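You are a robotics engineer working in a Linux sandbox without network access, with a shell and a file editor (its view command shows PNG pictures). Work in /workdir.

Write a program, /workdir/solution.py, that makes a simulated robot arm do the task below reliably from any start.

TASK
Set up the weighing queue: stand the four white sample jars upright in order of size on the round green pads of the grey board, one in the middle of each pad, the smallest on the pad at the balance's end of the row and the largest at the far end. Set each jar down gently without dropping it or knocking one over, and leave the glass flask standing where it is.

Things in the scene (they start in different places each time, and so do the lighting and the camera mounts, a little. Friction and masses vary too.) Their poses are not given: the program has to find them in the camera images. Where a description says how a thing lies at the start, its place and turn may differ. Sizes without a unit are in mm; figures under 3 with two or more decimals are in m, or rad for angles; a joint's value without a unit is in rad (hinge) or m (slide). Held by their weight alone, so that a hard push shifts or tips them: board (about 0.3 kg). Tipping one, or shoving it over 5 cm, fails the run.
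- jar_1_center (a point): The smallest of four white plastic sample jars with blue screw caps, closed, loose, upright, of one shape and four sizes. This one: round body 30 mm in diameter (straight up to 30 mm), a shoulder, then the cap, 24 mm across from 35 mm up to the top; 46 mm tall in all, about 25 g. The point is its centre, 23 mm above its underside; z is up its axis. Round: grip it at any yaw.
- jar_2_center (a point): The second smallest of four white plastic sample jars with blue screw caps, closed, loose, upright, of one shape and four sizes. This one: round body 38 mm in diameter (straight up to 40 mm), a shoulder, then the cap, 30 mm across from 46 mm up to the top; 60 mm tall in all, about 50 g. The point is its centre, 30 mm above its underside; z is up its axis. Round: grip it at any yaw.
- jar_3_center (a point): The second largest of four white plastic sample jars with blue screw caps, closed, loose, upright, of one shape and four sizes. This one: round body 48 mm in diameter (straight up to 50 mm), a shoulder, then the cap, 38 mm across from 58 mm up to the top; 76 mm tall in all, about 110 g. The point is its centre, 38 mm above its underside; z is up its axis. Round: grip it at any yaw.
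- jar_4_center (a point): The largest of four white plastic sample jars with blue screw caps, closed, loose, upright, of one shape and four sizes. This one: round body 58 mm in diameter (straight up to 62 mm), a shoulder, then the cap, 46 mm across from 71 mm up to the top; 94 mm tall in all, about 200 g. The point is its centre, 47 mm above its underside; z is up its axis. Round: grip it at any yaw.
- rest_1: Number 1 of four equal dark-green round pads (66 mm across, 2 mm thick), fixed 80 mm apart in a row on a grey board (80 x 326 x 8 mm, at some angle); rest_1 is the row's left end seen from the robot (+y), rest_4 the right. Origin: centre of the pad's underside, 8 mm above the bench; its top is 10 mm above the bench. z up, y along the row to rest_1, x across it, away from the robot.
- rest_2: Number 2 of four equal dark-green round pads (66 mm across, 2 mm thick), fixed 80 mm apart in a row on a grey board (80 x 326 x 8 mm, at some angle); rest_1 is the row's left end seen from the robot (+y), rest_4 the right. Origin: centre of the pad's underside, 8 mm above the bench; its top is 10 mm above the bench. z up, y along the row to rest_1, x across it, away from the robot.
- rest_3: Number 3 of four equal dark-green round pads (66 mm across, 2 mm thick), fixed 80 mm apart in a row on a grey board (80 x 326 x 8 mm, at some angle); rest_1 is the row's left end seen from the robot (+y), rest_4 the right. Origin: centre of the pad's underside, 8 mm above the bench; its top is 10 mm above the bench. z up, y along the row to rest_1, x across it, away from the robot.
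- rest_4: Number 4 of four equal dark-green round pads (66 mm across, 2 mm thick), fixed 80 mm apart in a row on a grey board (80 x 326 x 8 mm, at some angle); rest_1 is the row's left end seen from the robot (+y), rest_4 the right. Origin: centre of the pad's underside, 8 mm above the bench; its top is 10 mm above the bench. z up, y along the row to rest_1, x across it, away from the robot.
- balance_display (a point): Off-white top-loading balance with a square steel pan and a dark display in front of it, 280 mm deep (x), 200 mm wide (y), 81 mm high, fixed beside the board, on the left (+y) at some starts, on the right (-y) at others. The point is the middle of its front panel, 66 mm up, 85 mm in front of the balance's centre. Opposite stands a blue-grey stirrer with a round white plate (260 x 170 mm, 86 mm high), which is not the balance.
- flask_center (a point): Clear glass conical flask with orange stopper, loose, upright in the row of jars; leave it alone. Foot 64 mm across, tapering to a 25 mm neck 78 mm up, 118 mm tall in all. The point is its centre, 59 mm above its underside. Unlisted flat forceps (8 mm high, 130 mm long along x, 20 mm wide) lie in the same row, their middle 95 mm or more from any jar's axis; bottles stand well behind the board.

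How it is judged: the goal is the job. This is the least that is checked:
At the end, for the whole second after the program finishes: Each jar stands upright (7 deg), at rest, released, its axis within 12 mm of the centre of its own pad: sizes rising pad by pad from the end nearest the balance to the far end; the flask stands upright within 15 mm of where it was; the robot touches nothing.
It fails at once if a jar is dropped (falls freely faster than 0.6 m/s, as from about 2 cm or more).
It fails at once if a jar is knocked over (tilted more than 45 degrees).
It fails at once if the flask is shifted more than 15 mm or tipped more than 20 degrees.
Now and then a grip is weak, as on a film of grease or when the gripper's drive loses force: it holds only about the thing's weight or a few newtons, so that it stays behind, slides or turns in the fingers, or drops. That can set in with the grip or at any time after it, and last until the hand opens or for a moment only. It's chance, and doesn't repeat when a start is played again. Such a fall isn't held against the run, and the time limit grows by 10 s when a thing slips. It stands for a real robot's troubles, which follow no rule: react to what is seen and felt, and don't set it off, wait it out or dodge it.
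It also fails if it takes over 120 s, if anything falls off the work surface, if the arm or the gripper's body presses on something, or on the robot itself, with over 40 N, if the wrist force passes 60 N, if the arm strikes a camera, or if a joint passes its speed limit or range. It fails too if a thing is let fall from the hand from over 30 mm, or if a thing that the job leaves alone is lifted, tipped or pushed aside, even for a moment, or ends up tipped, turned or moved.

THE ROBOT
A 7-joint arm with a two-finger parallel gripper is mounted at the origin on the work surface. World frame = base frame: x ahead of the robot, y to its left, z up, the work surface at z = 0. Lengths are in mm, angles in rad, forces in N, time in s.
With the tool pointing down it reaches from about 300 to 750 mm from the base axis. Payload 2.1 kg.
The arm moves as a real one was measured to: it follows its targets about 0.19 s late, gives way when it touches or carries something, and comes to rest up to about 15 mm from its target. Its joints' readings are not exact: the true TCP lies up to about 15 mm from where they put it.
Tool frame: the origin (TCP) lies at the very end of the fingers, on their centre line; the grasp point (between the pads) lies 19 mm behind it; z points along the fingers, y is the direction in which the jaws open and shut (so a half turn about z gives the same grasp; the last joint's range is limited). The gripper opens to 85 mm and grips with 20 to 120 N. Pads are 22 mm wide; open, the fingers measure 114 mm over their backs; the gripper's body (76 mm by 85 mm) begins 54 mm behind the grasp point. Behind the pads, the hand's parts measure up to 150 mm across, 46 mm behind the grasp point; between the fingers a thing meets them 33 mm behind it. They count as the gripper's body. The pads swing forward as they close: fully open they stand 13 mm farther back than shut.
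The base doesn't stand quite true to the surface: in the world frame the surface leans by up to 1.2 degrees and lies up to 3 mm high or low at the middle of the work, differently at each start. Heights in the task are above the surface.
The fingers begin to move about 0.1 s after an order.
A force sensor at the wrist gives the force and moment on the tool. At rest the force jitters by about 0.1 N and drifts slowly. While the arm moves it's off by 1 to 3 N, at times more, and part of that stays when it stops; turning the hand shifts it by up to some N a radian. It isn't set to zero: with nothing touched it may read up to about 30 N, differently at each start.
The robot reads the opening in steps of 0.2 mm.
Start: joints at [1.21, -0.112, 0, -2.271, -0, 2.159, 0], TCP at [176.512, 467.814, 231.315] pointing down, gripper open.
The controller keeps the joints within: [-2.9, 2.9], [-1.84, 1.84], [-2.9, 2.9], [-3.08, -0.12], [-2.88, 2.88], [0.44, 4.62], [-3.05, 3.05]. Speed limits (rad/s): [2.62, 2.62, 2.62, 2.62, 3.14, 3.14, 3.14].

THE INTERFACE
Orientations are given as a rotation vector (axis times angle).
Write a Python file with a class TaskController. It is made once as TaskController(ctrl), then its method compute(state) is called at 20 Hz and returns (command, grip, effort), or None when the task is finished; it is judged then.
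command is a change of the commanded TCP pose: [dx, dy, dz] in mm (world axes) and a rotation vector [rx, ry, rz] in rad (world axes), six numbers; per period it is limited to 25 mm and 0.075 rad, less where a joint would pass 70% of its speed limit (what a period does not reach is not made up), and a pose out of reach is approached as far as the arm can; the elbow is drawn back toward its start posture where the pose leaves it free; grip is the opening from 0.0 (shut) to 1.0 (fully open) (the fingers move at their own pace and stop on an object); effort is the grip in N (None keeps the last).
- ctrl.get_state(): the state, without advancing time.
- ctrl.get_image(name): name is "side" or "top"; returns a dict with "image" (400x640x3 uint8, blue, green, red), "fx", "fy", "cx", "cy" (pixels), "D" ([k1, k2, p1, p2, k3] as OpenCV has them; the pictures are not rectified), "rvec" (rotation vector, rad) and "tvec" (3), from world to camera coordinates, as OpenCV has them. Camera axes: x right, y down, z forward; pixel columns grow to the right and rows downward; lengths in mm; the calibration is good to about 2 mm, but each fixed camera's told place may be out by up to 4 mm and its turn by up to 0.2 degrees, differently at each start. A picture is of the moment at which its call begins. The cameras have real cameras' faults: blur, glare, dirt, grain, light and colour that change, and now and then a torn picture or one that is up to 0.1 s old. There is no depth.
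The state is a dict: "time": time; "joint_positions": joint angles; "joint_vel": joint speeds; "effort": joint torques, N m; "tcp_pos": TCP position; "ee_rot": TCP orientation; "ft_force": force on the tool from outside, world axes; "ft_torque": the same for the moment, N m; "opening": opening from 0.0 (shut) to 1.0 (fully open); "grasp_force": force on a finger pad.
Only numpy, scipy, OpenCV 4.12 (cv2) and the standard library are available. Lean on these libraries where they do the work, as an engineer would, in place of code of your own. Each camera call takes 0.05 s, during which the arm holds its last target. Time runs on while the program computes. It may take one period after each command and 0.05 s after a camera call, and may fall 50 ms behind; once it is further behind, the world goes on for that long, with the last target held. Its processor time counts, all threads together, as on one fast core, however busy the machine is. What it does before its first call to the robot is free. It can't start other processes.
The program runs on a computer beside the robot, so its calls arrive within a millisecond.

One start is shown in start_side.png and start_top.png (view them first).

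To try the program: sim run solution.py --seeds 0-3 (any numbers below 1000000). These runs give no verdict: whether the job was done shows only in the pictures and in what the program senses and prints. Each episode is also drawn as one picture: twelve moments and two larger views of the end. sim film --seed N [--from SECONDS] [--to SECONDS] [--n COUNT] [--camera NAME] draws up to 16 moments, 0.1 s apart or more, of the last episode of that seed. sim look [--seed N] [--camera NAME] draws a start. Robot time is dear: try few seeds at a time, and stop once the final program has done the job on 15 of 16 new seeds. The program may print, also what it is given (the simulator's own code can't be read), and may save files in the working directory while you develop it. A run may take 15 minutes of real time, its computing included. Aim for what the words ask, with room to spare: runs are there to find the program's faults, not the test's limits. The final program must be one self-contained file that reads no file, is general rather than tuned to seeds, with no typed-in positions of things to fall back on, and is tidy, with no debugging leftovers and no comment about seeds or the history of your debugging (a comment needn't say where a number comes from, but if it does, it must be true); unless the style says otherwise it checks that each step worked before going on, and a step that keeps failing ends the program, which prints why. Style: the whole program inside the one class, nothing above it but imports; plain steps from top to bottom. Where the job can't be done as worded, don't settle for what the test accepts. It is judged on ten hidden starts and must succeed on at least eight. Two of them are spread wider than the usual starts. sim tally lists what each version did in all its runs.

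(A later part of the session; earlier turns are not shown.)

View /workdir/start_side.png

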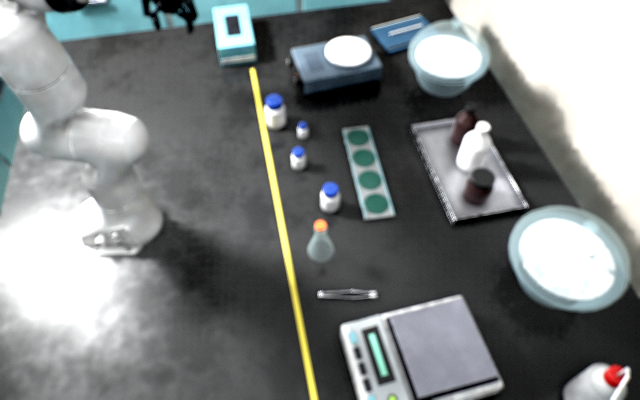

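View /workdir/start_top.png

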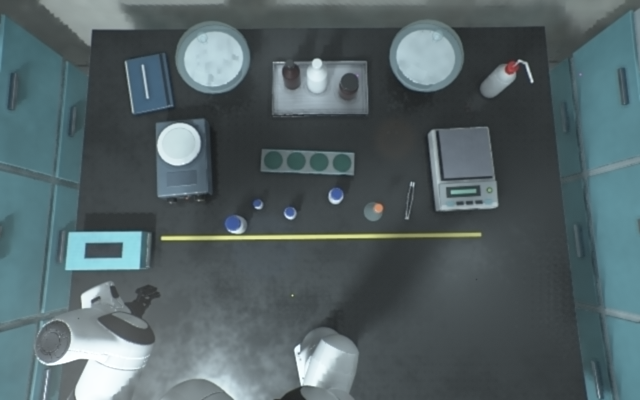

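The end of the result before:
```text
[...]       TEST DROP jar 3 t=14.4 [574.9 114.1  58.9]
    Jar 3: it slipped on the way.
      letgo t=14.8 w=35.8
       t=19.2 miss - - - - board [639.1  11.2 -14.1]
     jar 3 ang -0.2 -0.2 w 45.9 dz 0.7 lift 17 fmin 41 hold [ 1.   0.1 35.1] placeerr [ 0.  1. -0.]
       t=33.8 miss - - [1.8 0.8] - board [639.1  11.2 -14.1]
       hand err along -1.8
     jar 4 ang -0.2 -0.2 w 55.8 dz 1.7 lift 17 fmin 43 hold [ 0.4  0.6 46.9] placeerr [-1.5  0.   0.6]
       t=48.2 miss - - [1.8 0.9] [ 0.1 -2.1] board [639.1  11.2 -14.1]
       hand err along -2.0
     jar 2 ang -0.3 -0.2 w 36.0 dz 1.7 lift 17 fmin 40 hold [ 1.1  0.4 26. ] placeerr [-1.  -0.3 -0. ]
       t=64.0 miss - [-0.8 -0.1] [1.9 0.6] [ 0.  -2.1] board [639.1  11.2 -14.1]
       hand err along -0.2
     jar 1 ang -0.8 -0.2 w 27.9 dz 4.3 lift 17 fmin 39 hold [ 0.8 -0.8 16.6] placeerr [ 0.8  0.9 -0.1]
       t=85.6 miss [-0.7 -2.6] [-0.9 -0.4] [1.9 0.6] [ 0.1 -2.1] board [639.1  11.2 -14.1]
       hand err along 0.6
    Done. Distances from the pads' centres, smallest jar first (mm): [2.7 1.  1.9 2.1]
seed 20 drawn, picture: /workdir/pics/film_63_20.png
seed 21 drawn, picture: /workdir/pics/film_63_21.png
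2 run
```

```bash
cd /workdir; sed -n 1,470p solution.py
```

```bash
cd /workdir; sed -n '471,$p' solution.py; awk 'length>120' solution.py
```

```text
import itertools
import math

import cv2
import numpy as np
from scipy.ndimage import map_coordinates
from scipy.optimize import least_squares
from scipy.sparse import coo_matrix
from scipy.sparse.csgraph import dijkstra
from scipy.spatial.transform import Rotation


class TaskController:
    # The jars, smallest first (mm).
    BODY = np.array([30.0, 38, 48, 58])
    BODY_END = np.array([30.0, 40, 50, 62])
    CAP = np.array([24.0, 30, 38, 46])
    CAP_START = np.array([35.0, 46, 58, 71])
    HEIGHT = np.array([46.0, 60, 76, 94])
    CAP_MIDDLE = CAP_START + 0.68 * (HEIGHT - CAP_START)  # seen from above, a cap shows mostly its top
    STOPPER_MIDDLE = 110.0

    # The pads in the board's frame, left end first.
    PADS = np.array([[0.0, 120], [0, 40], [0, -40], [0, -120]])
    PAD_RADIUS = 33.0
    PAD_TOP = 10.0

    # Weights on (blue, green, red) that bring out a colour.
    BLUE = (1, -0.6, -0.4)
    GREEN = (-0.6, 1, -0.4)
    ORANGE = (0, -1, 1)

    # The arm: (a, d, alpha in quarter turns) of each link, and the angle by which friction holds each joint back.
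    LINKS = [(0, 333, 0), (0, 0, -1), (0, 316, 1), (82.5, 0, 1), (-82.5, 384, -1), (0, 0, 1), (88, 0, 1)]
    FRICTION = np.array([0.002, 0.005, 0.002, 0.005, 0.008, 0.006, 0.009])

    # Measured on this arm: how the error of its readings (x, y, z) changes per mm across the bench (x, y),
    # and what the side view of the hand misses of that error.
    DRIFT = np.array([[-0.014, 0.0125], [-0.016, 0.0175], [0.012, 0.0]])
    HAND_BIAS = np.array([2.8, -1.7, 0.0])

    # The hand. The shut hand's parts are hulls of rectangles: (half across, half along the jaws, behind the TCP).
    STROKE = 85.0
    EFFORT = 40.0
    SHUT_HAND = [[(11, 6, 0), (11, 10, 30)], [(12, 20, 39.5), (12, 54, 74.5), (12, 56, 78.5)],
                 [(10, 37, 73), (10, 37, 170)], [(33, 18, 78.5), (33, 18, 170)]]
    JAW_ANGLES = np.arange(-2.55, 0.56, 0.1)  # half a turn that the last joint can reach all over the bench

    # How the job is done (mm, s).
    PERIOD = 0.05
    TRAVEL = 175.0  # height of the empty hand between places
    CREEP = 14.0  # speed at which things are touched
    CARRY_SPEED = 120.0
    LIFTS = (28.0, 50, 75, 105, 140)  # a jar is carried at the lowest of these at which there is room
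    OVERLAP = np.array([13.0, 13, 13, 11])  # how far the pads reach down the straight part of a jar's body
    PLAY = 27.0  # how much wider than a jar the fingers open
    ROOM = 20.0  # the clearance aimed for around the hand
    CENTRED = 5.0  # a jar farther than this from its pad's centre is set again,
    TOLERABLE = 10.0  # or farther than this once tries or time are running out
    TIME_FOR_LAST_MOVE = 92.0

    def __init__(self, ctrl):
        self.ctrl = ctrl
        self.steps = self.job()
        self.grip = 1.0
        self.plane = np.zeros(3)  # the bench's height at the middle of the work, and its slopes
        self.top_shift = np.zeros(2)  # pixels by which the top camera disagrees with the side camera
        self.jars = np.full((4, 2), np.nan)  # where each jar is thought to stand
        self.lead = np.zeros(7)
        self.error = None

    def compute(self, state):
        self.state = state
        try:
            return next(self.steps), self.grip, self.EFFORT
        except StopIteration:
            return None

    # ------------------------------------------------------------------ the job

    def job(self):
        jaws = Rotation.from_rotvec(self.state["ee_rot"]).apply([0, 1, 0])
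        self.home = self.goal = np.r_[self.state["tcp_pos"], np.arctan2(jaws[1], jaws[0])]
        self.recent = [self.goal] * 8
        try:
            # 1. Find everything, with the arm still out of the cameras' way.
            yield from self.retry(self.look, True)

            # 2. Measure how far the hand is from where the joints say it is.
            yield from self.retry(self.calibrate)

            # 3. Move one jar at a time, and look at the result, until each is in the middle of its pad.
            tries = np.zeros(4, int)
            while True:
                misses = np.linalg.norm(self.jars - self.targets(), axis=1)
                late = self.state["time"] > self.TIME_FOR_LAST_MOVE
                waiting = [k for k in range(4) if misses[k] > self.TOLERABLE]
                worst = misses.argmax()
                if not waiting and misses[worst] > self.CENTRED and tries[worst] < 3 and not late:
                    waiting = [worst]
                if not waiting:
                    break
                k, pick_angle, place_angle = self.choose(waiting)
                if tries[k] == 5:
                    raise RuntimeError(f"jar {k + 1} is still not on its pad after five tries")
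                tries[k] += 1
                try:
                    yield from self.feel_jar(k, pick_angle)
                    route, lift = self.plan_route(k, pick_angle, place_angle)
                    yield from self.pick_up(k, lift)
                    yield from self.carry(k, route, lift)
                    released_at = yield from self.set_down(k)
                except RuntimeError as trouble:
                    print(f"Jar {k + 1}: {trouble}.")
                    yield from self.let_go(k)
                    released_at = None
                yield from self.retry(self.look, False)
                if released_at is not None:
                    self.learn_from(k, released_at, place_angle)
            print("Done. Distances from the pads' centres, smallest jar first (mm):", misses.round(1))
        except RuntimeError as trouble:
            print(f"Stopping: {trouble}.")

    def retry(self, action, *arguments):
        """Give an action three tries."""
        for tries_left in (2, 1, 0):
            try:
                return (yield from action(*arguments))
            except RuntimeError as trouble:
                if not tries_left:
                    raise
                print(f"Trying again: {trouble}.")
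                yield from self.hold(0.5)

    def look(self, first):
        """Take the arm out of the cameras' way and survey the bench."""
        if np.linalg.norm(self.goal - self.home) > 1:
            yield from self.travel(self.home[:2], self.home[3], self.home[2])
            yield from self.hold(0.15)
        self.survey(first)

    def calibrate(self):
        """Touch a middle pad with the shut fingers: the touch gives their true height, the side camera the rest."""
        pads = self.to_world(self.board, self.PADS[1:3])
        pad = max(pads, key=lambda xy: self.clearance(xy, self.PAD_TOP, self.board[2], 0, self.obstacles(self.jars)))
        z = self.ground(pad)
        self.grip = 0.0
        yield from self.travel(pad, self.board[2])
        if not (yield from self.lower(z + 14, z - 20)) or self.state["tcp_pos"][2] > z + 25:
            raise RuntimeError("the pad was not felt where it was seen")
        hand = self.find_hand(z)
        if hand is None or np.linalg.norm(self.state["tcp_pos"] - hand) > 28:
            raise RuntimeError("the hand is not to be made out in the side view")
        self.offset = self.state["tcp_pos"] - hand + self.HAND_BIAS
        self.calibrated_at = hand[:2]

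    def feel_jar(self, k, angle):
        """Touch the top of jar k with the shut fingers, which confirms its size and gives its exact height."""
        self.foot = self.to_arm(self.jars[k])  # the middle of the jar's underside, as the arm reads it
        expected = self.foot[2] + self.HEIGHT[k]
        self.grip = 0.0
        yield from self.travel(self.foot[:2], angle)
        if not (yield from self.lower(expected + 7, expected - 24)):
            self.jars[k] = np.nan
            raise RuntimeError("its cap was not felt")
        top = self.state["tcp_pos"][2]
        if abs(top - expected) > 10:
            self.relabel(k, self.HEIGHT - self.HEIGHT[k] - (top - expected))
            raise RuntimeError(f"its top was felt {top - expected:+.0f} mm from where it should be")
        self.foot[2] = top - self.HEIGHT[k]
        yield from self.follow([np.r_[self.foot[:2], top + 5, angle]], 60)

    def pick_up(self, k, lift):
        """Grip the body of jar k and lift it. If the grip goes weak on the way up, put it back and grip again."""
        z = self.foot[2] + self.grip_height(k)
        for _ in range(3):
            yield from self.set_fingers(self.BODY[k] + self.PLAY)
            if (yield from self.lower(z + 1, z)) and self.state["tcp_pos"][2] > z + 5:
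                raise RuntimeError("the fingers met something on the way down")
            yield from self.set_fingers(0)
            if abs(self.width() - self.BODY[k] + 1.5) > 3.5:
                self.relabel(k, self.BODY - 2 - self.width())
                raise RuntimeError(f"the fingers closed to {self.width():.0f} mm, not on its body")
            self.gripped_width = self.width()
            self.hold_offset = self.state["tcp_pos"] - self.foot
            height = self.state["tcp_pos"][2] + lift - self.PAD_TOP * self.over_board(self.jars[k])
            if (yield from self.follow([self.at_height(height)], 80, lambda: self.weak() or self.lost(k))):
                return
            yield from self.hold(0.2, correct=False)
            if self.lost(k):
                raise RuntimeError("it slipped out of the grip")
            print(f"Jar {k + 1}: the grip is weak; gripping again.")
            yield from self.lower(z + 8, z)
        raise RuntimeError("the grip stays weak")

    def carry(self, k, route, lift):
        """Carry the gripped jar k along a route to above its pad."""
        # The jaws centre the jar between them; across them it sits wherever it stood.
        across = [np.array([-np.sin(angle), np.cos(angle)]) for angle in route[[0, -1], 2]]
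        aside = (self.hold_offset[:2] @ across[0]) * across[1]
        end = np.r_[self.to_arm(route[-1, :2])[:2] + aside, self.rest_height(k) - self.PAD_TOP + lift]
        self.jars[k] = np.nan
        share = np.linspace(0, 1, len(route))[:, None]
        path = np.c_[route[:, :2], np.zeros(len(route))]
        path += (1 - share) * (self.goal[:3] - path[0]) + share * (end - path[-1])
        if not (yield from self.follow(np.c_[path, route[:, 2]], self.CARRY_SPEED, lambda: self.lost(k))):
            raise RuntimeError("it slipped on the way")

    def set_down(self, k):
        """Lower jar k until it is felt to stand, and release it. Returns the arm's reading at the release."""
        rest = self.rest_height(k)
        touched = yield from self.lower(rest + 7, rest - 7)
        if self.lost(k):
            raise RuntimeError("it slipped while being set down")
        if touched and self.state["tcp_pos"][2] > rest + self.OVERLAP[k] + 5:
            raise RuntimeError("it met something above its pad")
        released_at = self.state["tcp_pos"]
        self.jars[k] = self.targets()[k]
        yield from self.set_fingers(self.BODY[k] + self.PLAY)
        return released_at

    def let_go(self, k):
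        """After trouble: if the jar is still between the fingers, set it down by touch and release it."""
        yield from self.hold(0.3, correct=False)
        if self.grip == 0 and self.width() > self.CAP[0] / 2:
            floor = self.bench(self.goal[:2]) + self.offset[2] + self.grip_height(k)
            yield from self.lower(floor + 45, floor - 6)
            yield from self.set_fingers(self.BODY[k] + self.PLAY)

    def relabel(self, k, misfits):
        """What was taken for jar k fits another jar's size better: swap the two."""
        other = np.argmin(abs(misfits))
        if abs(misfits[other]) < 7 and other != k and not self.over_board(self.jars[other]):
            self.jars[[k, other]] = self.jars[[other, k]]

    def weak(self):
        """Whether the fingers press much less than they were told to."""
        return self.state["grasp_force"] < 0.7 * self.EFFORT

    def lost(self, k):
        """Whether the body of jar k has slid out of the fingers, which then close on its shoulder or farther."""
        return self.width() < min(self.gripped_width, self.BODY[k] - 2) - 1

    def learn_from(self, k, released_at, angle):
        """A gripped jar is centred between the jaws, so where it is seen afterwards shows the hand's error there."""
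        jaws = np.array([np.cos(angle), np.sin(angle)])
        error = (released_at - self.to_arm(self.jars[k]))[:2] @ jaws
        if abs(error) < 12:
            self.offset[:2] += 0.5 * error * jaws

    # ------------------------------------------------------------------ planning

    def targets(self):
        """The middle of each jar's pad: the smallest jar's is the one nearest the balance."""
        pads = self.to_world(self.board, self.PADS)
        return pads[np.argsort(np.linalg.norm(pads - self.balance[:2], axis=1))]

    def to_arm(self, xy):
        """What the arm reads when the TCP is on the bench or the board at a place."""
        return np.r_[xy, self.ground(xy)] + self.offset + self.DRIFT @ (xy - self.calibrated_at)

    def grip_height(self, k):
        """Height of the TCP above the underside of jar k when gripping it. Open pads stand farther back."""
        return self.BODY_END[k] - self.OVERLAP[k] - 13 * (self.BODY[k] / self.STROKE) ** 3

    def rest_height(self, k):
        """The arm's height reading at which the gripped jar k should meet its pad."""
        return self.to_arm(self.targets()[k])[2] + self.hold_offset[2]

    def obstacles(self, jars, without=None):
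        """Everything tall on the bench as upright cylinders: rows of (x, y, radius, height)."""
        rows = [np.r_[self.flask, size] for size in ((32, 25), (27, 50), (20, 78), (15, 118))]
        for k, xy in enumerate(jars):
            if k != without:
                base = self.PAD_TOP * self.over_board(xy)
                rows += [np.r_[xy, self.BODY[k] / 2, base + self.CAP_START[k]],
                         np.r_[xy, self.CAP[k] / 2, base + self.HEIGHT[k]]]
        for pose, depth, width in ((self.balance, 280, 200), (self.stirrer, 290, 170)):
            inner_side = -np.sign(pose[1]) * width / 2
            edge = [(x, inner_side) for x in np.linspace(-depth / 2, depth / 2, 15)]
            edge += [(-depth / 2, y) for y in np.linspace(-width / 2, width / 2, 10)]
            rows += [np.r_[xy, 3, 80] for xy in self.to_world(pose, edge)]
        return np.array(rows)

    def clearance(self, xy, z, angle, width, obstacles):
        """Least gap between the obstacles and the hand, for TCP places, a height above the bench and jaw angles."""
        dx, dy = np.moveaxis(obstacles[:, :2] - np.asarray(xy)[..., None, :], -1, 0)
        cos, sin = np.cos(angle)[..., None], np.sin(angle)[..., None]
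        along, across = abs(dx * cos + dy * sin), abs(dy * cos - dx * sin)
        gaps = []
        for half_across, half_along, back in ((12, width / 2 + 15, 0), (20, width / 2 + 33, 35),
                                              (20, 64 + width / 8, 55), (38, 43, 73)):
            aside = np.hypot(np.maximum(across - half_across, 0), np.maximum(along - half_along, 0))
            gaps.append(np.maximum(aside - obstacles[:, 2], z + back - obstacles[:, 3]))
        return np.min(gaps, axis=(0, -1))

    def best_angle(self, k, xy, obstacles, preferred):
        """The jaw angle, near a preferred one, with room for the open hand around jar k at a place; and that room."""
        z = self.PAD_TOP * self.over_board(xy) + self.grip_height(k)
        room = np.minimum(self.clearance(xy, z, self.JAW_ANGLES, self.BODY[k] + self.PLAY, obstacles), self.ROOM + 5)
        best = np.argmax(room - 4 * abs(self.JAW_ANGLES - preferred))
        return self.JAW_ANGLES[best], room[best]

    def choose(self, waiting):
        """The next jar and its two jaw angles, from the order that leaves the hand most room throughout."""
        targets = self.targets()
        moves = {}
        for count in range(len(waiting)):
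            for done in itertools.combinations(waiting, count):
                jars = [targets[k] if k in done else self.jars[k] for k in range(4)]
                for k in set(waiting) - set(done):
                    obstacles = self.obstacles(jars, k)
                    place_angle, place_room = self.best_angle(k, targets[k], obstacles, self.board[2])
                    pick_angle, pick_room = self.best_angle(k, jars[k], obstacles, place_angle)
                    jar_room = self.jar_clearance(k, targets[k], self.PAD_TOP, obstacles)
                    moves[frozenset(done), k] = (min(pick_room, place_room, jar_room, self.ROOM),
                                                 pick_angle, place_angle)

        def rooms(order):
            return sorted(moves[frozenset(order[:i]), k][0] for i, k in enumerate(order))

        k = max(itertools.permutations(waiting[::-1]), key=rooms)[0]
        room, pick_angle, place_angle = moves[frozenset(), k]
        if room < 2:
            raise RuntimeError(f"there is no room to move jar {k + 1}")
        return k, pick_angle, place_angle

    def jar_clearance(self, k, xy, z, obstacles):
        """Least gap between the obstacles and jar k, for places and a height of its underside above the bench."""
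        aside = np.linalg.norm(obstacles[:, :2] - np.asarray(xy)[..., None, :], axis=-1) - obstacles[:, 2]
        return np.maximum(aside - self.BODY[k] / 2, z - obstacles[:, 3]).min(axis=-1)

    def plan_route(self, k, pick_angle, place_angle):
        """A way with room for the hand and jar k, as low as can be: its rows of (x, y, jaw angle), and its lift."""
        start, target, obstacles = self.jars[k], self.targets()[k], self.obstacles(self.jars, k)
        cells = np.stack(np.mgrid[250:790:10, -450:451:10], -1).astype(float)
        from_start, from_target = (np.linalg.norm(cells - end, axis=2) for end in (start, target))
        angles = pick_angle + (place_angle - pick_angle) * from_start / (from_start + from_target + 1e-6)
        reach = np.linalg.norm(cells, axis=2)
        behind_board = (cells - self.board[:2]) @ [np.cos(self.board[2]), np.sin(self.board[2])] > 20
        allowed = (reach > 320) & (reach < 745) & (~behind_board | (from_start < 60))
        first, last = from_start.argmin(), from_target.argmin()

        # A slipping jar should find level ground beneath it, so the forceps and the board are kept clear of.
        uneven = (self.gap_to_box(self.forceps, 130, 20, cells) < self.BODY[k] / 2 + 10) * 3.0
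        uneven += (self.gap_to_box(self.board, 80, 326, cells) < self.BODY[k] / 2 + 5) * 1.5

        index = np.arange(reach.size).reshape(reach.shape)
        steps = [(1, 0), (0, 1), (1, 1), (1, -1), (2, 1), (2, -1), (1, 2), (1, -2)]
        tails = np.concatenate([index[:-2, 2:-2].ravel()] * len(steps))
        heads = np.concatenate([index[:-2, 2:-2].ravel() + i * reach.shape[1] + j for i, j in steps])
        lengths = np.linalg.norm(cells.reshape(-1, 2)[heads] - cells.reshape(-1, 2)[tails], axis=1)

        for lift in self.LIFTS:
            room = np.minimum(self.clearance(cells, lift + self.grip_height(k), angles, self.BODY[k], obstacles),
                              self.jar_clearance(k, cells, lift, obstacles))
            enough = np.minimum(self.ROOM, np.minimum(room.flat[first] + 0.2 * from_start,
                                                      room.flat[last] + 0.2 * from_target) - 4)
            toll = (1 + uneven + np.clip(self.ROOM + 10 - room, 0, 30) / 5).ravel()
            free = ((room >= enough) & allowed).ravel()
            usable = free[heads] & free[tails]
            weights = lengths * (toll[heads] + toll[tails]) / 2
            graph = coo_matrix((weights[usable], (heads[usable], tails[usable])), (reach.size, reach.size))
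            cost, previous = dijkstra(graph, directed=False, indices=last, return_predecessors=True)
            if np.isfinite(cost[first]):
                way = [first]
                while way[-1] != last:
                    way.append(previous[way[-1]])
                between = np.c_[cells.reshape(-1, 2)[way[1:-1]], angles.flat[way[1:-1]]]
                return np.vstack([np.r_[start, pick_angle], between, np.r_[target, place_angle]]), lift
        raise RuntimeError("there is no free way to its pad")

    # ------------------------------------------------------------------ moving the arm

    def jacobian(self):
        """How the TCP's position and orientation change with the joint angles."""
        frame, origins, axes = np.eye(4), [], []
        for (a, d, alpha), angle in zip(self.LINKS, self.state["joint_positions"]):
            link = np.eye(4)
            link[:3, :3] = Rotation.from_euler("XZ", [alpha * np.pi / 2, angle]).as_matrix()
            link[:3, 3] = [a, 0, 0] + d * link[:3, 2]
            frame = frame @ link
            origins.append(frame[:3, 3])
            axes.append(frame[:3, 2])
        return np.vstack([np.cross(axes, self.state["tcp_pos"] - np.array(origins)).T, np.transpose(axes)])

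    def step(self, goal=None, correct=True):
        """One control period toward a pose (x, y, z, jaw angle)."""
        goal = self.goal if goal is None else np.array(goal, float)
        change = goal - self.goal
        command = np.r_[change[:3], 0, 0, change[3]]
        error = None
        if correct:
            # Lead each joint by its friction, in the direction in which it is to turn.
            jacobian = self.jacobian()
            lead = np.clip(self.lead + 4 * np.linalg.pinv(jacobian) @ command, -self.FRICTION, self.FRICTION)
            command += jacobian @ (lead - self.lead)
            self.lead = lead
            # Feed back how far the arm is from where it would be if it merely lagged; less so at speed.
            lagged = np.mean(self.recent, axis=0)
            cos, sin = np.cos(lagged[3]), np.sin(lagged[3])
            down = Rotation.from_matrix([[-sin, cos, 0], [cos, sin, 0], [0, 0, -1]])
            turn = (down * Rotation.from_rotvec(self.state["ee_rot"]).inv()).as_rotvec()
            error = np.r_[lagged[:3] - self.state["tcp_pos"], turn]
            command += 0.14 * error / (1 + (np.linalg.norm(goal[:3] - lagged[:3]) / 25) ** 2)
            if self.error is not None:
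                command += 0.3 * (error - self.error)
        self.error = error
        self.recent = self.recent[1:] + [goal]
        self.goal = goal
        yield command

    def hold(self, seconds, correct=True):
        for _ in range(round(seconds / self.PERIOD)):
            yield from self.step(correct=correct)

    def halt(self):
        """Stop where the arm is now."""
        here = np.r_[self.state["tcp_pos"], np.mean(self.recent, axis=0)[3]]
        self.recent = [here] * len(self.recent)
        yield from self.step(here, correct=False)

    def follow(self, path, speed, stop=None):
        """Run smoothly along a row of poses from the present goal. Returns False if stop() cut it short."""
        path = np.vstack([self.goal, path])
        legs = np.diff(path, axis=0)
        times = np.r_[0, np.cumsum(np.maximum(np.linalg.norm(legs[:, :3], axis=1) / speed, abs(legs[:, 3]) / 1.1))]
        ticks = np.arange(1, np.ceil(times[-1] / self.PERIOD) + 1) * self.PERIOD
        poses = np.array([np.interp(ticks, times, column) for column in path.T]).T
        ramp = 6 + int(speed / 80)
        poses = np.vstack([path[:1]] * (ramp - 1) + [poses] + [path[-1:]] * ramp)
        for i in range(len(poses) - ramp + 1):
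            if stop and stop():
                yield from self.halt()
                return False
            yield from self.step(poses[i:i + ramp].mean(axis=0))
        return True

    def at_height(self, z):
        return np.r_[self.goal[:2], z, self.goal[3]]

    def lower(self, slow_from, lowest):
        """Go straight down, easing into a creep at a height. Returns whether something was touched before lowest."""
        forces = [self.state["ft_force"][2]]
        speed, patience = 0.0, 24
        while self.state["tcp_pos"][2] > lowest + 1.5 or self.recent[4][2] > lowest + 1.5:
            if len(forces) * self.PERIOD > 9:
                raise RuntimeError("the arm does not come down")
            speed = min(speed + 30, np.clip((self.goal[2] - slow_from) / 0.3, self.CREEP, 200))
            astray = np.linalg.norm(self.state["tcp_pos"][:2] - self.goal[:2]) > 2
            if astray and patience and self.goal[2] < slow_from + 4:
                speed, patience = 2.0, patience - 1
            yield from self.step(self.at_height(max(self.goal[2] - speed * self.PERIOD, lowest)))
            forces.append(self.state["ft_force"][2])
            creeping = self.recent[0][2] - self.goal[2] < 12
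            if forces[-1] - np.median(forces[-12:]) > (2.0 if creeping else 4.5) or forces[-1] - forces[0] > 7:
                yield from self.halt()
                return True
        return False

    def travel(self, xy, angle, z=None):
        """Rise clear of everything on the bench and cross to above a place."""
        if self.goal[2] < self.TRAVEL - 1:
            yield from self.follow([self.at_height(self.TRAVEL)], 300)
        yield from self.follow([np.r_[xy, z or self.TRAVEL, angle]], 550)

    def width(self):
        return self.state["opening"] * self.STROKE

    def set_fingers(self, width):
```

```text
        """Send the fingers to a width and wait until they are there or have stopped on something."""
        self.grip = width / self.STROKE
        widths = []
        for _ in range(40):
            yield from self.step(correct=False)
            widths.append(self.width())
            if abs(widths[-1] - width) < 1 or (len(widths) > 6 and np.ptp(widths[-4:]) < 0.5):
                return

    # ------------------------------------------------------------------ cameras

    def photo(self, name, frames=5):
        """The median of a few frames (against grain, flicker and torn pictures), with its calibration."""
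        shots = [self.ctrl.get_image(name) for _ in range(frames)]
        cam = dict(shots[0])
        cam["image"] = np.sort([s["image"] for s in shots], axis=0)[frames // 2].astype(np.float32)
        cam["K"] = np.array([[cam["fx"], 0, cam["cx"]], [0, cam["fy"], cam["cy"]], [0, 0, 1]])
        cam["R"] = cv2.Rodrigues(cam["rvec"])[0]
        cam["eye"] = -cam["R"].T @ cam["tvec"]
        return cam

    @staticmethod
    def project(cam, points):
        """Pixels of world points."""
        points = np.asarray(points, float)
        pixels = cv2.projectPoints(points.reshape(-1, 3), cam["rvec"], cam["tvec"], cam["K"], cam["D"])[0]
        return pixels.reshape(points.shape[:-1] + (2,))

    @staticmethod
    def back_project(cam, pixel, z):
        """The point at height z that is seen at a pixel."""
        ray = cam["R"].T @ np.append(cv2.undistortPoints(np.array([[pixel]], float), cam["K"], cam["D"]), 1)
        return cam["eye"] + ray * (z - cam["eye"][2]) / ray[2]

    def outline(self, cam, xy, radius, z_low, z_high):
        """Outline in the picture of an upright cylinder."""
        turn = np.linspace(0, 2 * np.pi, 20, endpoint=False)
        rims = [[xy[0] + radius * np.cos(a), xy[1] + radius * np.sin(a), z] for z in (z_low, z_high) for a in turn]
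        return cv2.convexHull(self.project(cam, rims).astype(np.float32))

    def plan_view(self, cam, picture, z, xs, ys):
        """The picture laid onto the level at height z: rows along xs, columns along ys."""
        x, y = np.meshgrid(xs, ys, indexing="ij")
        pixels = self.project(cam, np.stack([x, y, np.full_like(x, z)], -1)).astype(np.float32)
        return cv2.remap(picture, pixels, None, cv2.INTER_LINEAR, borderMode=cv2.BORDER_REPLICATE)

    def spots(self, cam, colour, z, count):
        """The strongest small spots of a colour within the arm's reach: (pixel, area, strength) of each."""
        level = cv2.GaussianBlur(cam["image"] @ np.float32(colour), (0, 0), 0.8)
        around = cv2.medianBlur(np.clip(level + 128, 0, 255).astype(np.uint8), 35)
        level -= around.astype(np.float32) - 128
        rows, cols = np.nonzero((level == cv2.dilate(level, np.ones((7, 7)))) & (level > 8))
        taken = np.zeros(level.shape, bool)
        found = []
        for i in np.argsort(-level[rows, cols]):
            row, col = rows[i], cols[i]
            x, y, _ = self.back_project(cam, (col, row), z)
            inside = 16 <= row < level.shape[0] - 16 and 16 <= col < level.shape[1] - 16
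            if taken[row, col] or not inside or x < 250 or abs(y) > 480 or np.hypot(x, y) > 780:
                continue
            window = np.s_[row - 16:row + 17, col - 16:col + 17]
            share = level[window] / level[row, col]
            labels = cv2.connectedComponents((share > 0.5).astype(np.uint8), connectivity=4)[1]
            spot = cv2.dilate((labels == labels[16, 16]).astype(np.uint8), np.ones((3, 3))) > 0
            overlaps = (taken[window] & (labels == labels[16, 16])).any()
            taken[window] |= spot
            if overlaps:
                continue
            m = cv2.moments(np.clip((share - 0.3) / 0.35, 0, 1) * spot)
            centre = np.array([col - 16 + m["m10"] / m["m00"], row - 16 + m["m01"] / m["m00"]])
            found.append((centre, m["m00"], float(level[row, col])))
            if len(found) == count:
                break
        return found

    # ------------------------------------------------------------------ finding things

    @staticmethod
    def to_world(pose, local):
        """Plan coordinates of points given in the frame of a pose (x, y, angle)."""
        c, s = np.cos(pose[2]), np.sin(pose[2])
        return np.asarray(local) @ np.array([[c, s], [-s, c]]) + pose[:2]

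    def pad_pattern(self, x, y):
        """1 on a pad and 0 off it, with soft edges, in the board's frame."""
        distance = np.min([np.hypot(x, y - pad_y) for _, pad_y in self.PADS], axis=0)
        return 0.5 - 0.5 * np.tanh((distance - self.PAD_RADIUS) / 3)

    def search(self, cam, picture, z, pattern, half_size, angles, xs, ys, method=cv2.TM_CCOEFF_NORMED):
        """Best match of a pattern(x, y) in the plan view: its score and pose."""
        step = xs[1] - xs[0]
        view = self.plan_view(cam, picture, z, xs, ys)
        nx, ny = (int(h / step) for h in half_size)
        grid = np.stack(np.mgrid[-nx:nx + 1, -ny:ny + 1], -1) * step
        best = (-1.0, None)
        for angle in angles:
            local = self.to_world(np.array([0, 0, -angle]), grid)
            template = pattern(local[..., 0], local[..., 1]).astype(np.float32)
            _, score, _, (col, row) = cv2.minMaxLoc(cv2.matchTemplate(view, template, method))
            if score > best[0]:
                best = (score, np.array([xs[row + nx], ys[col + ny], angle]))
        return best

    def find_board(self, top, side):
        """Rough pose of the board: a light strip with four pads that are darker and greener than it."""
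        def pattern(x, y):
            pads = self.pad_pattern(x, y)
            return np.dstack([pads, ((abs(x) < 40) & (abs(y) < 163)) - 0.65 * pads])

        green, grey = top["image"] @ np.float32(self.GREEN), top["image"].mean(axis=2)
        picture = np.dstack([np.maximum(green, np.median(green[100:300, 200:440]) - 3), 0.35 * grey])
        score, pose = self.search(top, picture, self.PAD_TOP, pattern, (120, 190), np.arange(-0.7, 0.71, 0.05),
                                  np.arange(300.0, 860, 4), np.arange(-420.0, 420, 4))
        if score < 0.4:
            raise RuntimeError("the board is not in sight")

        # The row also matches itself one pad along: take the four places in line that both cameras see greenest.
        patch = np.stack(np.mgrid[-16:17:8, -16:17:8], -1).reshape(-1, 2)
        greens = [(cam, cam["image"] @ np.float32(self.GREEN)) for cam in (top, side)]
        places = [sum(np.median(self.board_samples(cam, green, pose, patch + [0, y])) for cam, green in greens)
                  for y in range(-200, 201, 80)]
        shift = 80 * (np.convolve(places, np.ones(4), "valid").argmax() - 1)
        return np.r_[self.to_world(pose, [0, shift]), pose[2]]

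    def board_samples(self, cam, picture, pose, local):
        """Values of a picture at points given in the frame of a board at a pose."""
        z = self.bench(pose) + self.PAD_TOP
        pixels = self.project(cam, np.c_[self.to_world(pose, local), np.full(len(local), z)])
        return map_coordinates(picture, pixels.T[::-1], order=1, mode="nearest")

    def unhidden(self, cam, jars):
        """A grid of points on and around the board, in its frame, without those that jars hide from a camera."""
        local = np.stack(np.mgrid[-51:52:3, -174:175:3], -1).reshape(-1, 2).astype(float)
        hidden = np.zeros(cam["image"].shape[:2], np.float32)
        for k, xy in enumerate(jars):
            shape = self.outline(cam, xy, self.BODY[k] / 2 + 6, self.bench(xy), self.ground(xy) + self.HEIGHT[k])
            cv2.fillConvexPoly(hidden, shape.round().astype(np.int32), 1)
        return local[self.board_samples(cam, hidden, self.board, local) == 0]

    def find_pads(self, cam, jars):
        """Pixels of the four pad centres, from the board pose that best explains the green in a picture."""
        green = cv2.GaussianBlur(cam["image"] @ np.float32(self.GREEN), (0, 0), 0.7)
        local = self.unhidden(cam, jars)
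        values = self.board_samples(cam, green, self.board, local)

        def misfit(p):
            x, y = self.to_world(np.array([0, 0, -p[2] / 100]), local - p[:2]).T
            board = (0.5 - 0.5 * np.tanh((abs(x) - 40) / 3)) * (0.5 - 0.5 * np.tanh((abs(y) - 163) / 3))
            model = np.c_[self.pad_pattern(x, y), board, np.ones(len(x))]
            return model @ np.linalg.lstsq(model, values, rcond=None)[0] - values

        p = least_squares(misfit, np.zeros(3), xtol=1e-3, max_nfev=20).x
        pads = self.to_world(self.board, self.to_world(p * [1, 1, 0.01], self.PADS))
        return self.project(cam, np.c_[pads, np.full(4, self.bench(self.board) + self.PAD_TOP)])

    def track_board(self, top, jars):
        """The board's pose now, from matching what is still visible of it against the first top picture."""
        first_top, first_pose = self.first_view
        now, before = (cv2.GaussianBlur(cam["image"].mean(axis=2), (0, 0), 0.8) for cam in (top, first_top))
        local = self.unhidden(top, jars)
        reference = self.board_samples(first_top, before, first_pose, local)

        def misfit(p):
            values = self.board_samples(top, now, self.board + p * [1, 1, 0.01], local)
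            return (values - values.mean()) / values.std() - (reference - reference.mean()) / reference.std()

        p = least_squares(misfit, np.zeros(3), loss="soft_l1", f_scale=0.2, xtol=1e-3, max_nfev=20).x
        return self.board + p * [1, 1, 0.01] if np.linalg.norm(p) > 2 else self.board

    def cap_at(self, cam, pixel, k):
        """The middle of jar k's cap, if it is seen at this pixel and the jar stands on the bench or the board."""
        point = self.back_project(cam, pixel, self.CAP_MIDDLE[k])
        return self.back_project(cam, pixel, self.CAP_MIDDLE[k] + self.ground(point[:2]))

    def match_caps(self, cams):
        """For each jar, smallest first, its cap's pixel in each camera (None where it isn't seen)."""
        spots = [self.spots(cam, self.BLUE, 60, 7) for cam in cams]
        options = []
        for k in range(4):
            points = [[self.cap_at(cam, spot[0], k) for spot in seen] for cam, seen in zip(cams, spots)]
            costs = [{None: 14.0}, {None: 14.0}]
            for c in range(2):
                for i, (_, area, strength) in enumerate(spots[c]):
                    rims = points[c][i][2] + np.array([-0.5, 0.5]) * (self.HEIGHT[k] - self.CAP_START[k])
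                    full = cv2.contourArea(self.outline(cams[c], points[c][i], self.CAP[k] / 2, *rims))
                    size = np.log(area / full)
                    spread = 0.2 if size > 0 else (0.25, 0.45)[c]  # glare eats into a cap, most of all from the side
                    costs[c][i] = (size / spread) ** 2 + (np.log(strength / spots[c][0][2]) / 0.5) ** 2
                    costs[c][i] = min(costs[c][i], 12)
            pairs = []
            for i, j in itertools.product(*costs):
                seen = [points[c][n] for c, n in enumerate((i, j)) if n is not None]
                if seen:
                    apart = np.linalg.norm(seen[0] - seen[-1])
                    moved = np.nan_to_num(np.linalg.norm(seen[0][:2] - self.jars[k]))
                    cost = costs[0][i] + costs[1][j] + (apart / 10) ** 2 + min((moved / 8) ** 2, 12)
                    pairs.append((cost, i, j, seen[0]))
            options.append(sorted(pairs, key=lambda pair: pair[0])[:7])

        def total(choice):
            """Cost of one option for each jar; no two jars may claim the same spot or the same place."""
            clashes = sum(any(a[c] == b[c] is not None for c in (1, 2)) or math.dist(a[3][:2], b[3][:2]) < 30
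                          for a, b in itertools.combinations(choice, 2))
            return sum(pair[0] for pair in choice) + 100 * clashes

        best = min(itertools.product(*options), key=total, default=None)
        if best is None or total(best) > 100 or max(pair[0] for pair in best) > 25:
            raise RuntimeError("the caps of four standing jars are not in sight")
        return [[None if i is None else seen[i][0] for seen, i in zip(spots, pair[1:3])] for pair in best]

    def find_flask(self, top, side):
        """Place of the flask: the orange spot from above that the side camera confirms best."""
        beside = self.spots(side, self.ORANGE, self.STOPPER_MIDDLE, 4)
        best, place = 0, None
        for pixel, _, strength in self.spots(top, self.ORANGE, self.STOPPER_MIDDLE, 4):
            point = self.back_project(top, pixel, self.STOPPER_MIDDLE)
            point = self.back_project(top, pixel, self.STOPPER_MIDDLE + self.bench(point))
            expected = self.project(side, point)
            score = strength + max([s for p, _, s in beside if np.linalg.norm(p - expected) < 10], default=0)
            if score > best:
                best, place = score, point[:2]
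        if best < 30:
            raise RuntimeError("the flask's stopper is not in sight")
        return place

    def find_instruments(self, top):
        """Poses of the balance and of the stirrer, which stand on opposite sides of the board."""
        def box(x, y, depth, width):
            return (abs(x) < depth / 2) & (abs(y) < width / 2)

        def balance(x, y):
            display = box(x + 80, y - 22, 34, 110) & ~box(x + 80, y - 22, 16, 90)
            return 1.0 * (box(x, y, 280, 200) & ~display)

        def stirrer(x, y):
            return 0.25 * box(x, y, 260, 170) + 0.75 * (np.hypot(x - 48, y) < 74)

        grey = top["image"].mean(axis=2)
        xs = self.board[0] + np.arange(-260.0, 260, 5)
        options = []
        for sign in (1, -1):
            matches = [self.search(top, grey, 70, pattern, (165, 125), np.arange(-0.15, 0.16, 0.05), xs,
                                   np.sort(s * np.arange(200.0, 700, 5)))
                       for pattern, s in ((balance, sign), (stirrer, -sign))]
            options.append((matches[0][0] + matches[1][0], matches[0][1], matches[1][1]))
        options.sort(key=lambda option: -option[0])
        if options[0][0] - options[1][0] < 0.1:
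            raise RuntimeError("the balance cannot be told from the stirrer")
        return options[0][1:]

    def find_forceps(self, top):
        """Pose of the forceps: the thin bright thing that lies across the row of jars."""
        thin = cv2.morphologyEx(top["image"].min(axis=2), cv2.MORPH_TOPHAT, np.ones((1, 11)))
        right, left = sorted((self.balance[1], self.stirrer[1]))
        return self.search(top, thin, 4, lambda x, y: 1.0 * ((abs(x) < 65) & (abs(y) < 9)), (80, 50),
                           np.arange(-0.6, 0.61, 0.1), np.arange(250.0, self.board[0] + 30, 4),
                           np.arange(right + 80, left - 80, 4), cv2.TM_CCOEFF)[1]

    def survey(self, first):
        """Locate the jars and the board; the first time also the bench's lean and everything else."""
        top, side = self.photo("top"), self.photo("side")
        if first:
            self.board = self.find_board(top, side)
        caps = self.match_caps((top, side))
        rough = np.array([(self.cap_at(side, b, k) if a is None else self.cap_at(top, a, k))[:2]
                          for k, (a, b) in enumerate(caps)])
        if first:
            pads = [self.find_pads(cam, rough) for cam in (top, side)]
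        else:
            self.board = self.track_board(top, rough)
        heights = np.r_[self.CAP_MIDDLE + self.PAD_TOP * self.over_board(rough), [self.PAD_TOP] * 4]
        known = np.r_[self.board, self.plane, self.top_shift]

        def misfit(p):
            """Pixel errors for the jars' places and, the first time, the board, the plane and the top's shift."""
            board, plane, shift = np.split(p[8:] if first else known, [3, 6])
            xy = np.vstack([p[:8].reshape(4, 2), self.to_world(board, self.PADS)])
            points = np.c_[xy, plane[0] + plane[1] * (xy[:, 0] - 500) + plane[2] * xy[:, 1] + heights]
            model = (self.project(top, points) + shift, self.project(side, points))
            errors = [(model[c][k] - caps[k][c]) / (0.3, 0.45)[c]
                      for k in range(4) for c in range(2) if caps[k][c] is not None]
            if first:
                errors += [(model[c][4:] - pads[c]).ravel() / 0.3 for c in range(2)]
                errors += [plane / [3, 0.008, 0.012], shift / 2]
            return np.concatenate(errors)

        start = np.r_[rough.ravel(), known if first else []]
        fit = least_squares(misfit, start, loss="soft_l1", x_scale="jac", ftol=1e-4, max_nfev=40).x
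        self.jars = fit[:8].reshape(4, 2)
        self.side = side
        if first:
            self.board, self.plane, self.top_shift = np.split(fit[8:], [3, 6])
            self.first_view = (top, self.board)
            self.flask = self.find_flask(top, side)
            self.balance, self.stirrer = self.find_instruments(top)
            self.forceps = self.find_forceps(top)

    def find_hand(self, z):
        """Where the tip of the shut hand really is, given its height, from its dark shape in the side view."""
        cam = self.photo("side")
        tcp = self.state["tcp_pos"]
        pixel = self.project(cam, tcp)
        corner = pixel.round() - [42, 36]
        now, before = (cv2.getRectSubPix(cv2.GaussianBlur(c["image"].mean(axis=2), (0, 0), 0.7), (85, 55),
                                         tuple(corner + [42, 27])) for c in (cam, self.side))
        black = np.percentile(now, 3)
        ratio = (now - black) / np.maximum(before - black, 5)
        dark = np.clip(1 - ratio / (0.7 * np.percentile(ratio, 75)), 0, 1)
        dark = cv2.resize(dark.astype(np.float32), None, fx=4, fy=4)
        shape = np.zeros(dark.shape, np.uint8)
        for part in self.SHUT_HAND:
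            corners = [(i * x, j * y, -back) for x, y, back in part for i in (1, -1) for j in (1, -1)]
            pixels = self.project(cam, Rotation.from_rotvec(self.state["ee_rot"]).apply(corners) + tcp)
            hull = cv2.convexHull((((pixels - corner) * 4 + 1.5) * 16).astype(np.int32))
            cv2.fillConvexPoly(shape, hull, 255, cv2.LINE_AA, 4)
        margin = 44
        template = cv2.GaussianBlur(shape.astype(np.float32), (0, 0), 4)[margin:-margin, margin:-margin]
        _, score, _, place = cv2.minMaxLoc(cv2.matchTemplate(dark, template, cv2.TM_CCOEFF_NORMED))
        return self.back_project(cam, pixel + (np.array(place) - margin) / 4, z) if score > 0.7 else None

    def gap_to_box(self, pose, depth, width, xy):
        """How far places lie outside a rectangle (negative inside)."""
        local = self.to_world(np.array([0, 0, -pose[2]]), xy - pose[:2])
        return (abs(local) - [depth / 2, width / 2]).max(axis=-1)

    def over_board(self, xy):
        return self.gap_to_box(self.board, 80, 326, xy) < 0

    def bench(self, xy):
        """Height of the bench, which leans a little, at a place."""
        return self.plane[0] + self.plane[1] * (xy[0] - 500) + self.plane[2] * xy[1]

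    def ground(self, xy):
        """Height of what a jar would stand on at a place."""
        return self.bench(xy) + self.PAD_TOP * self.over_board(xy)
```

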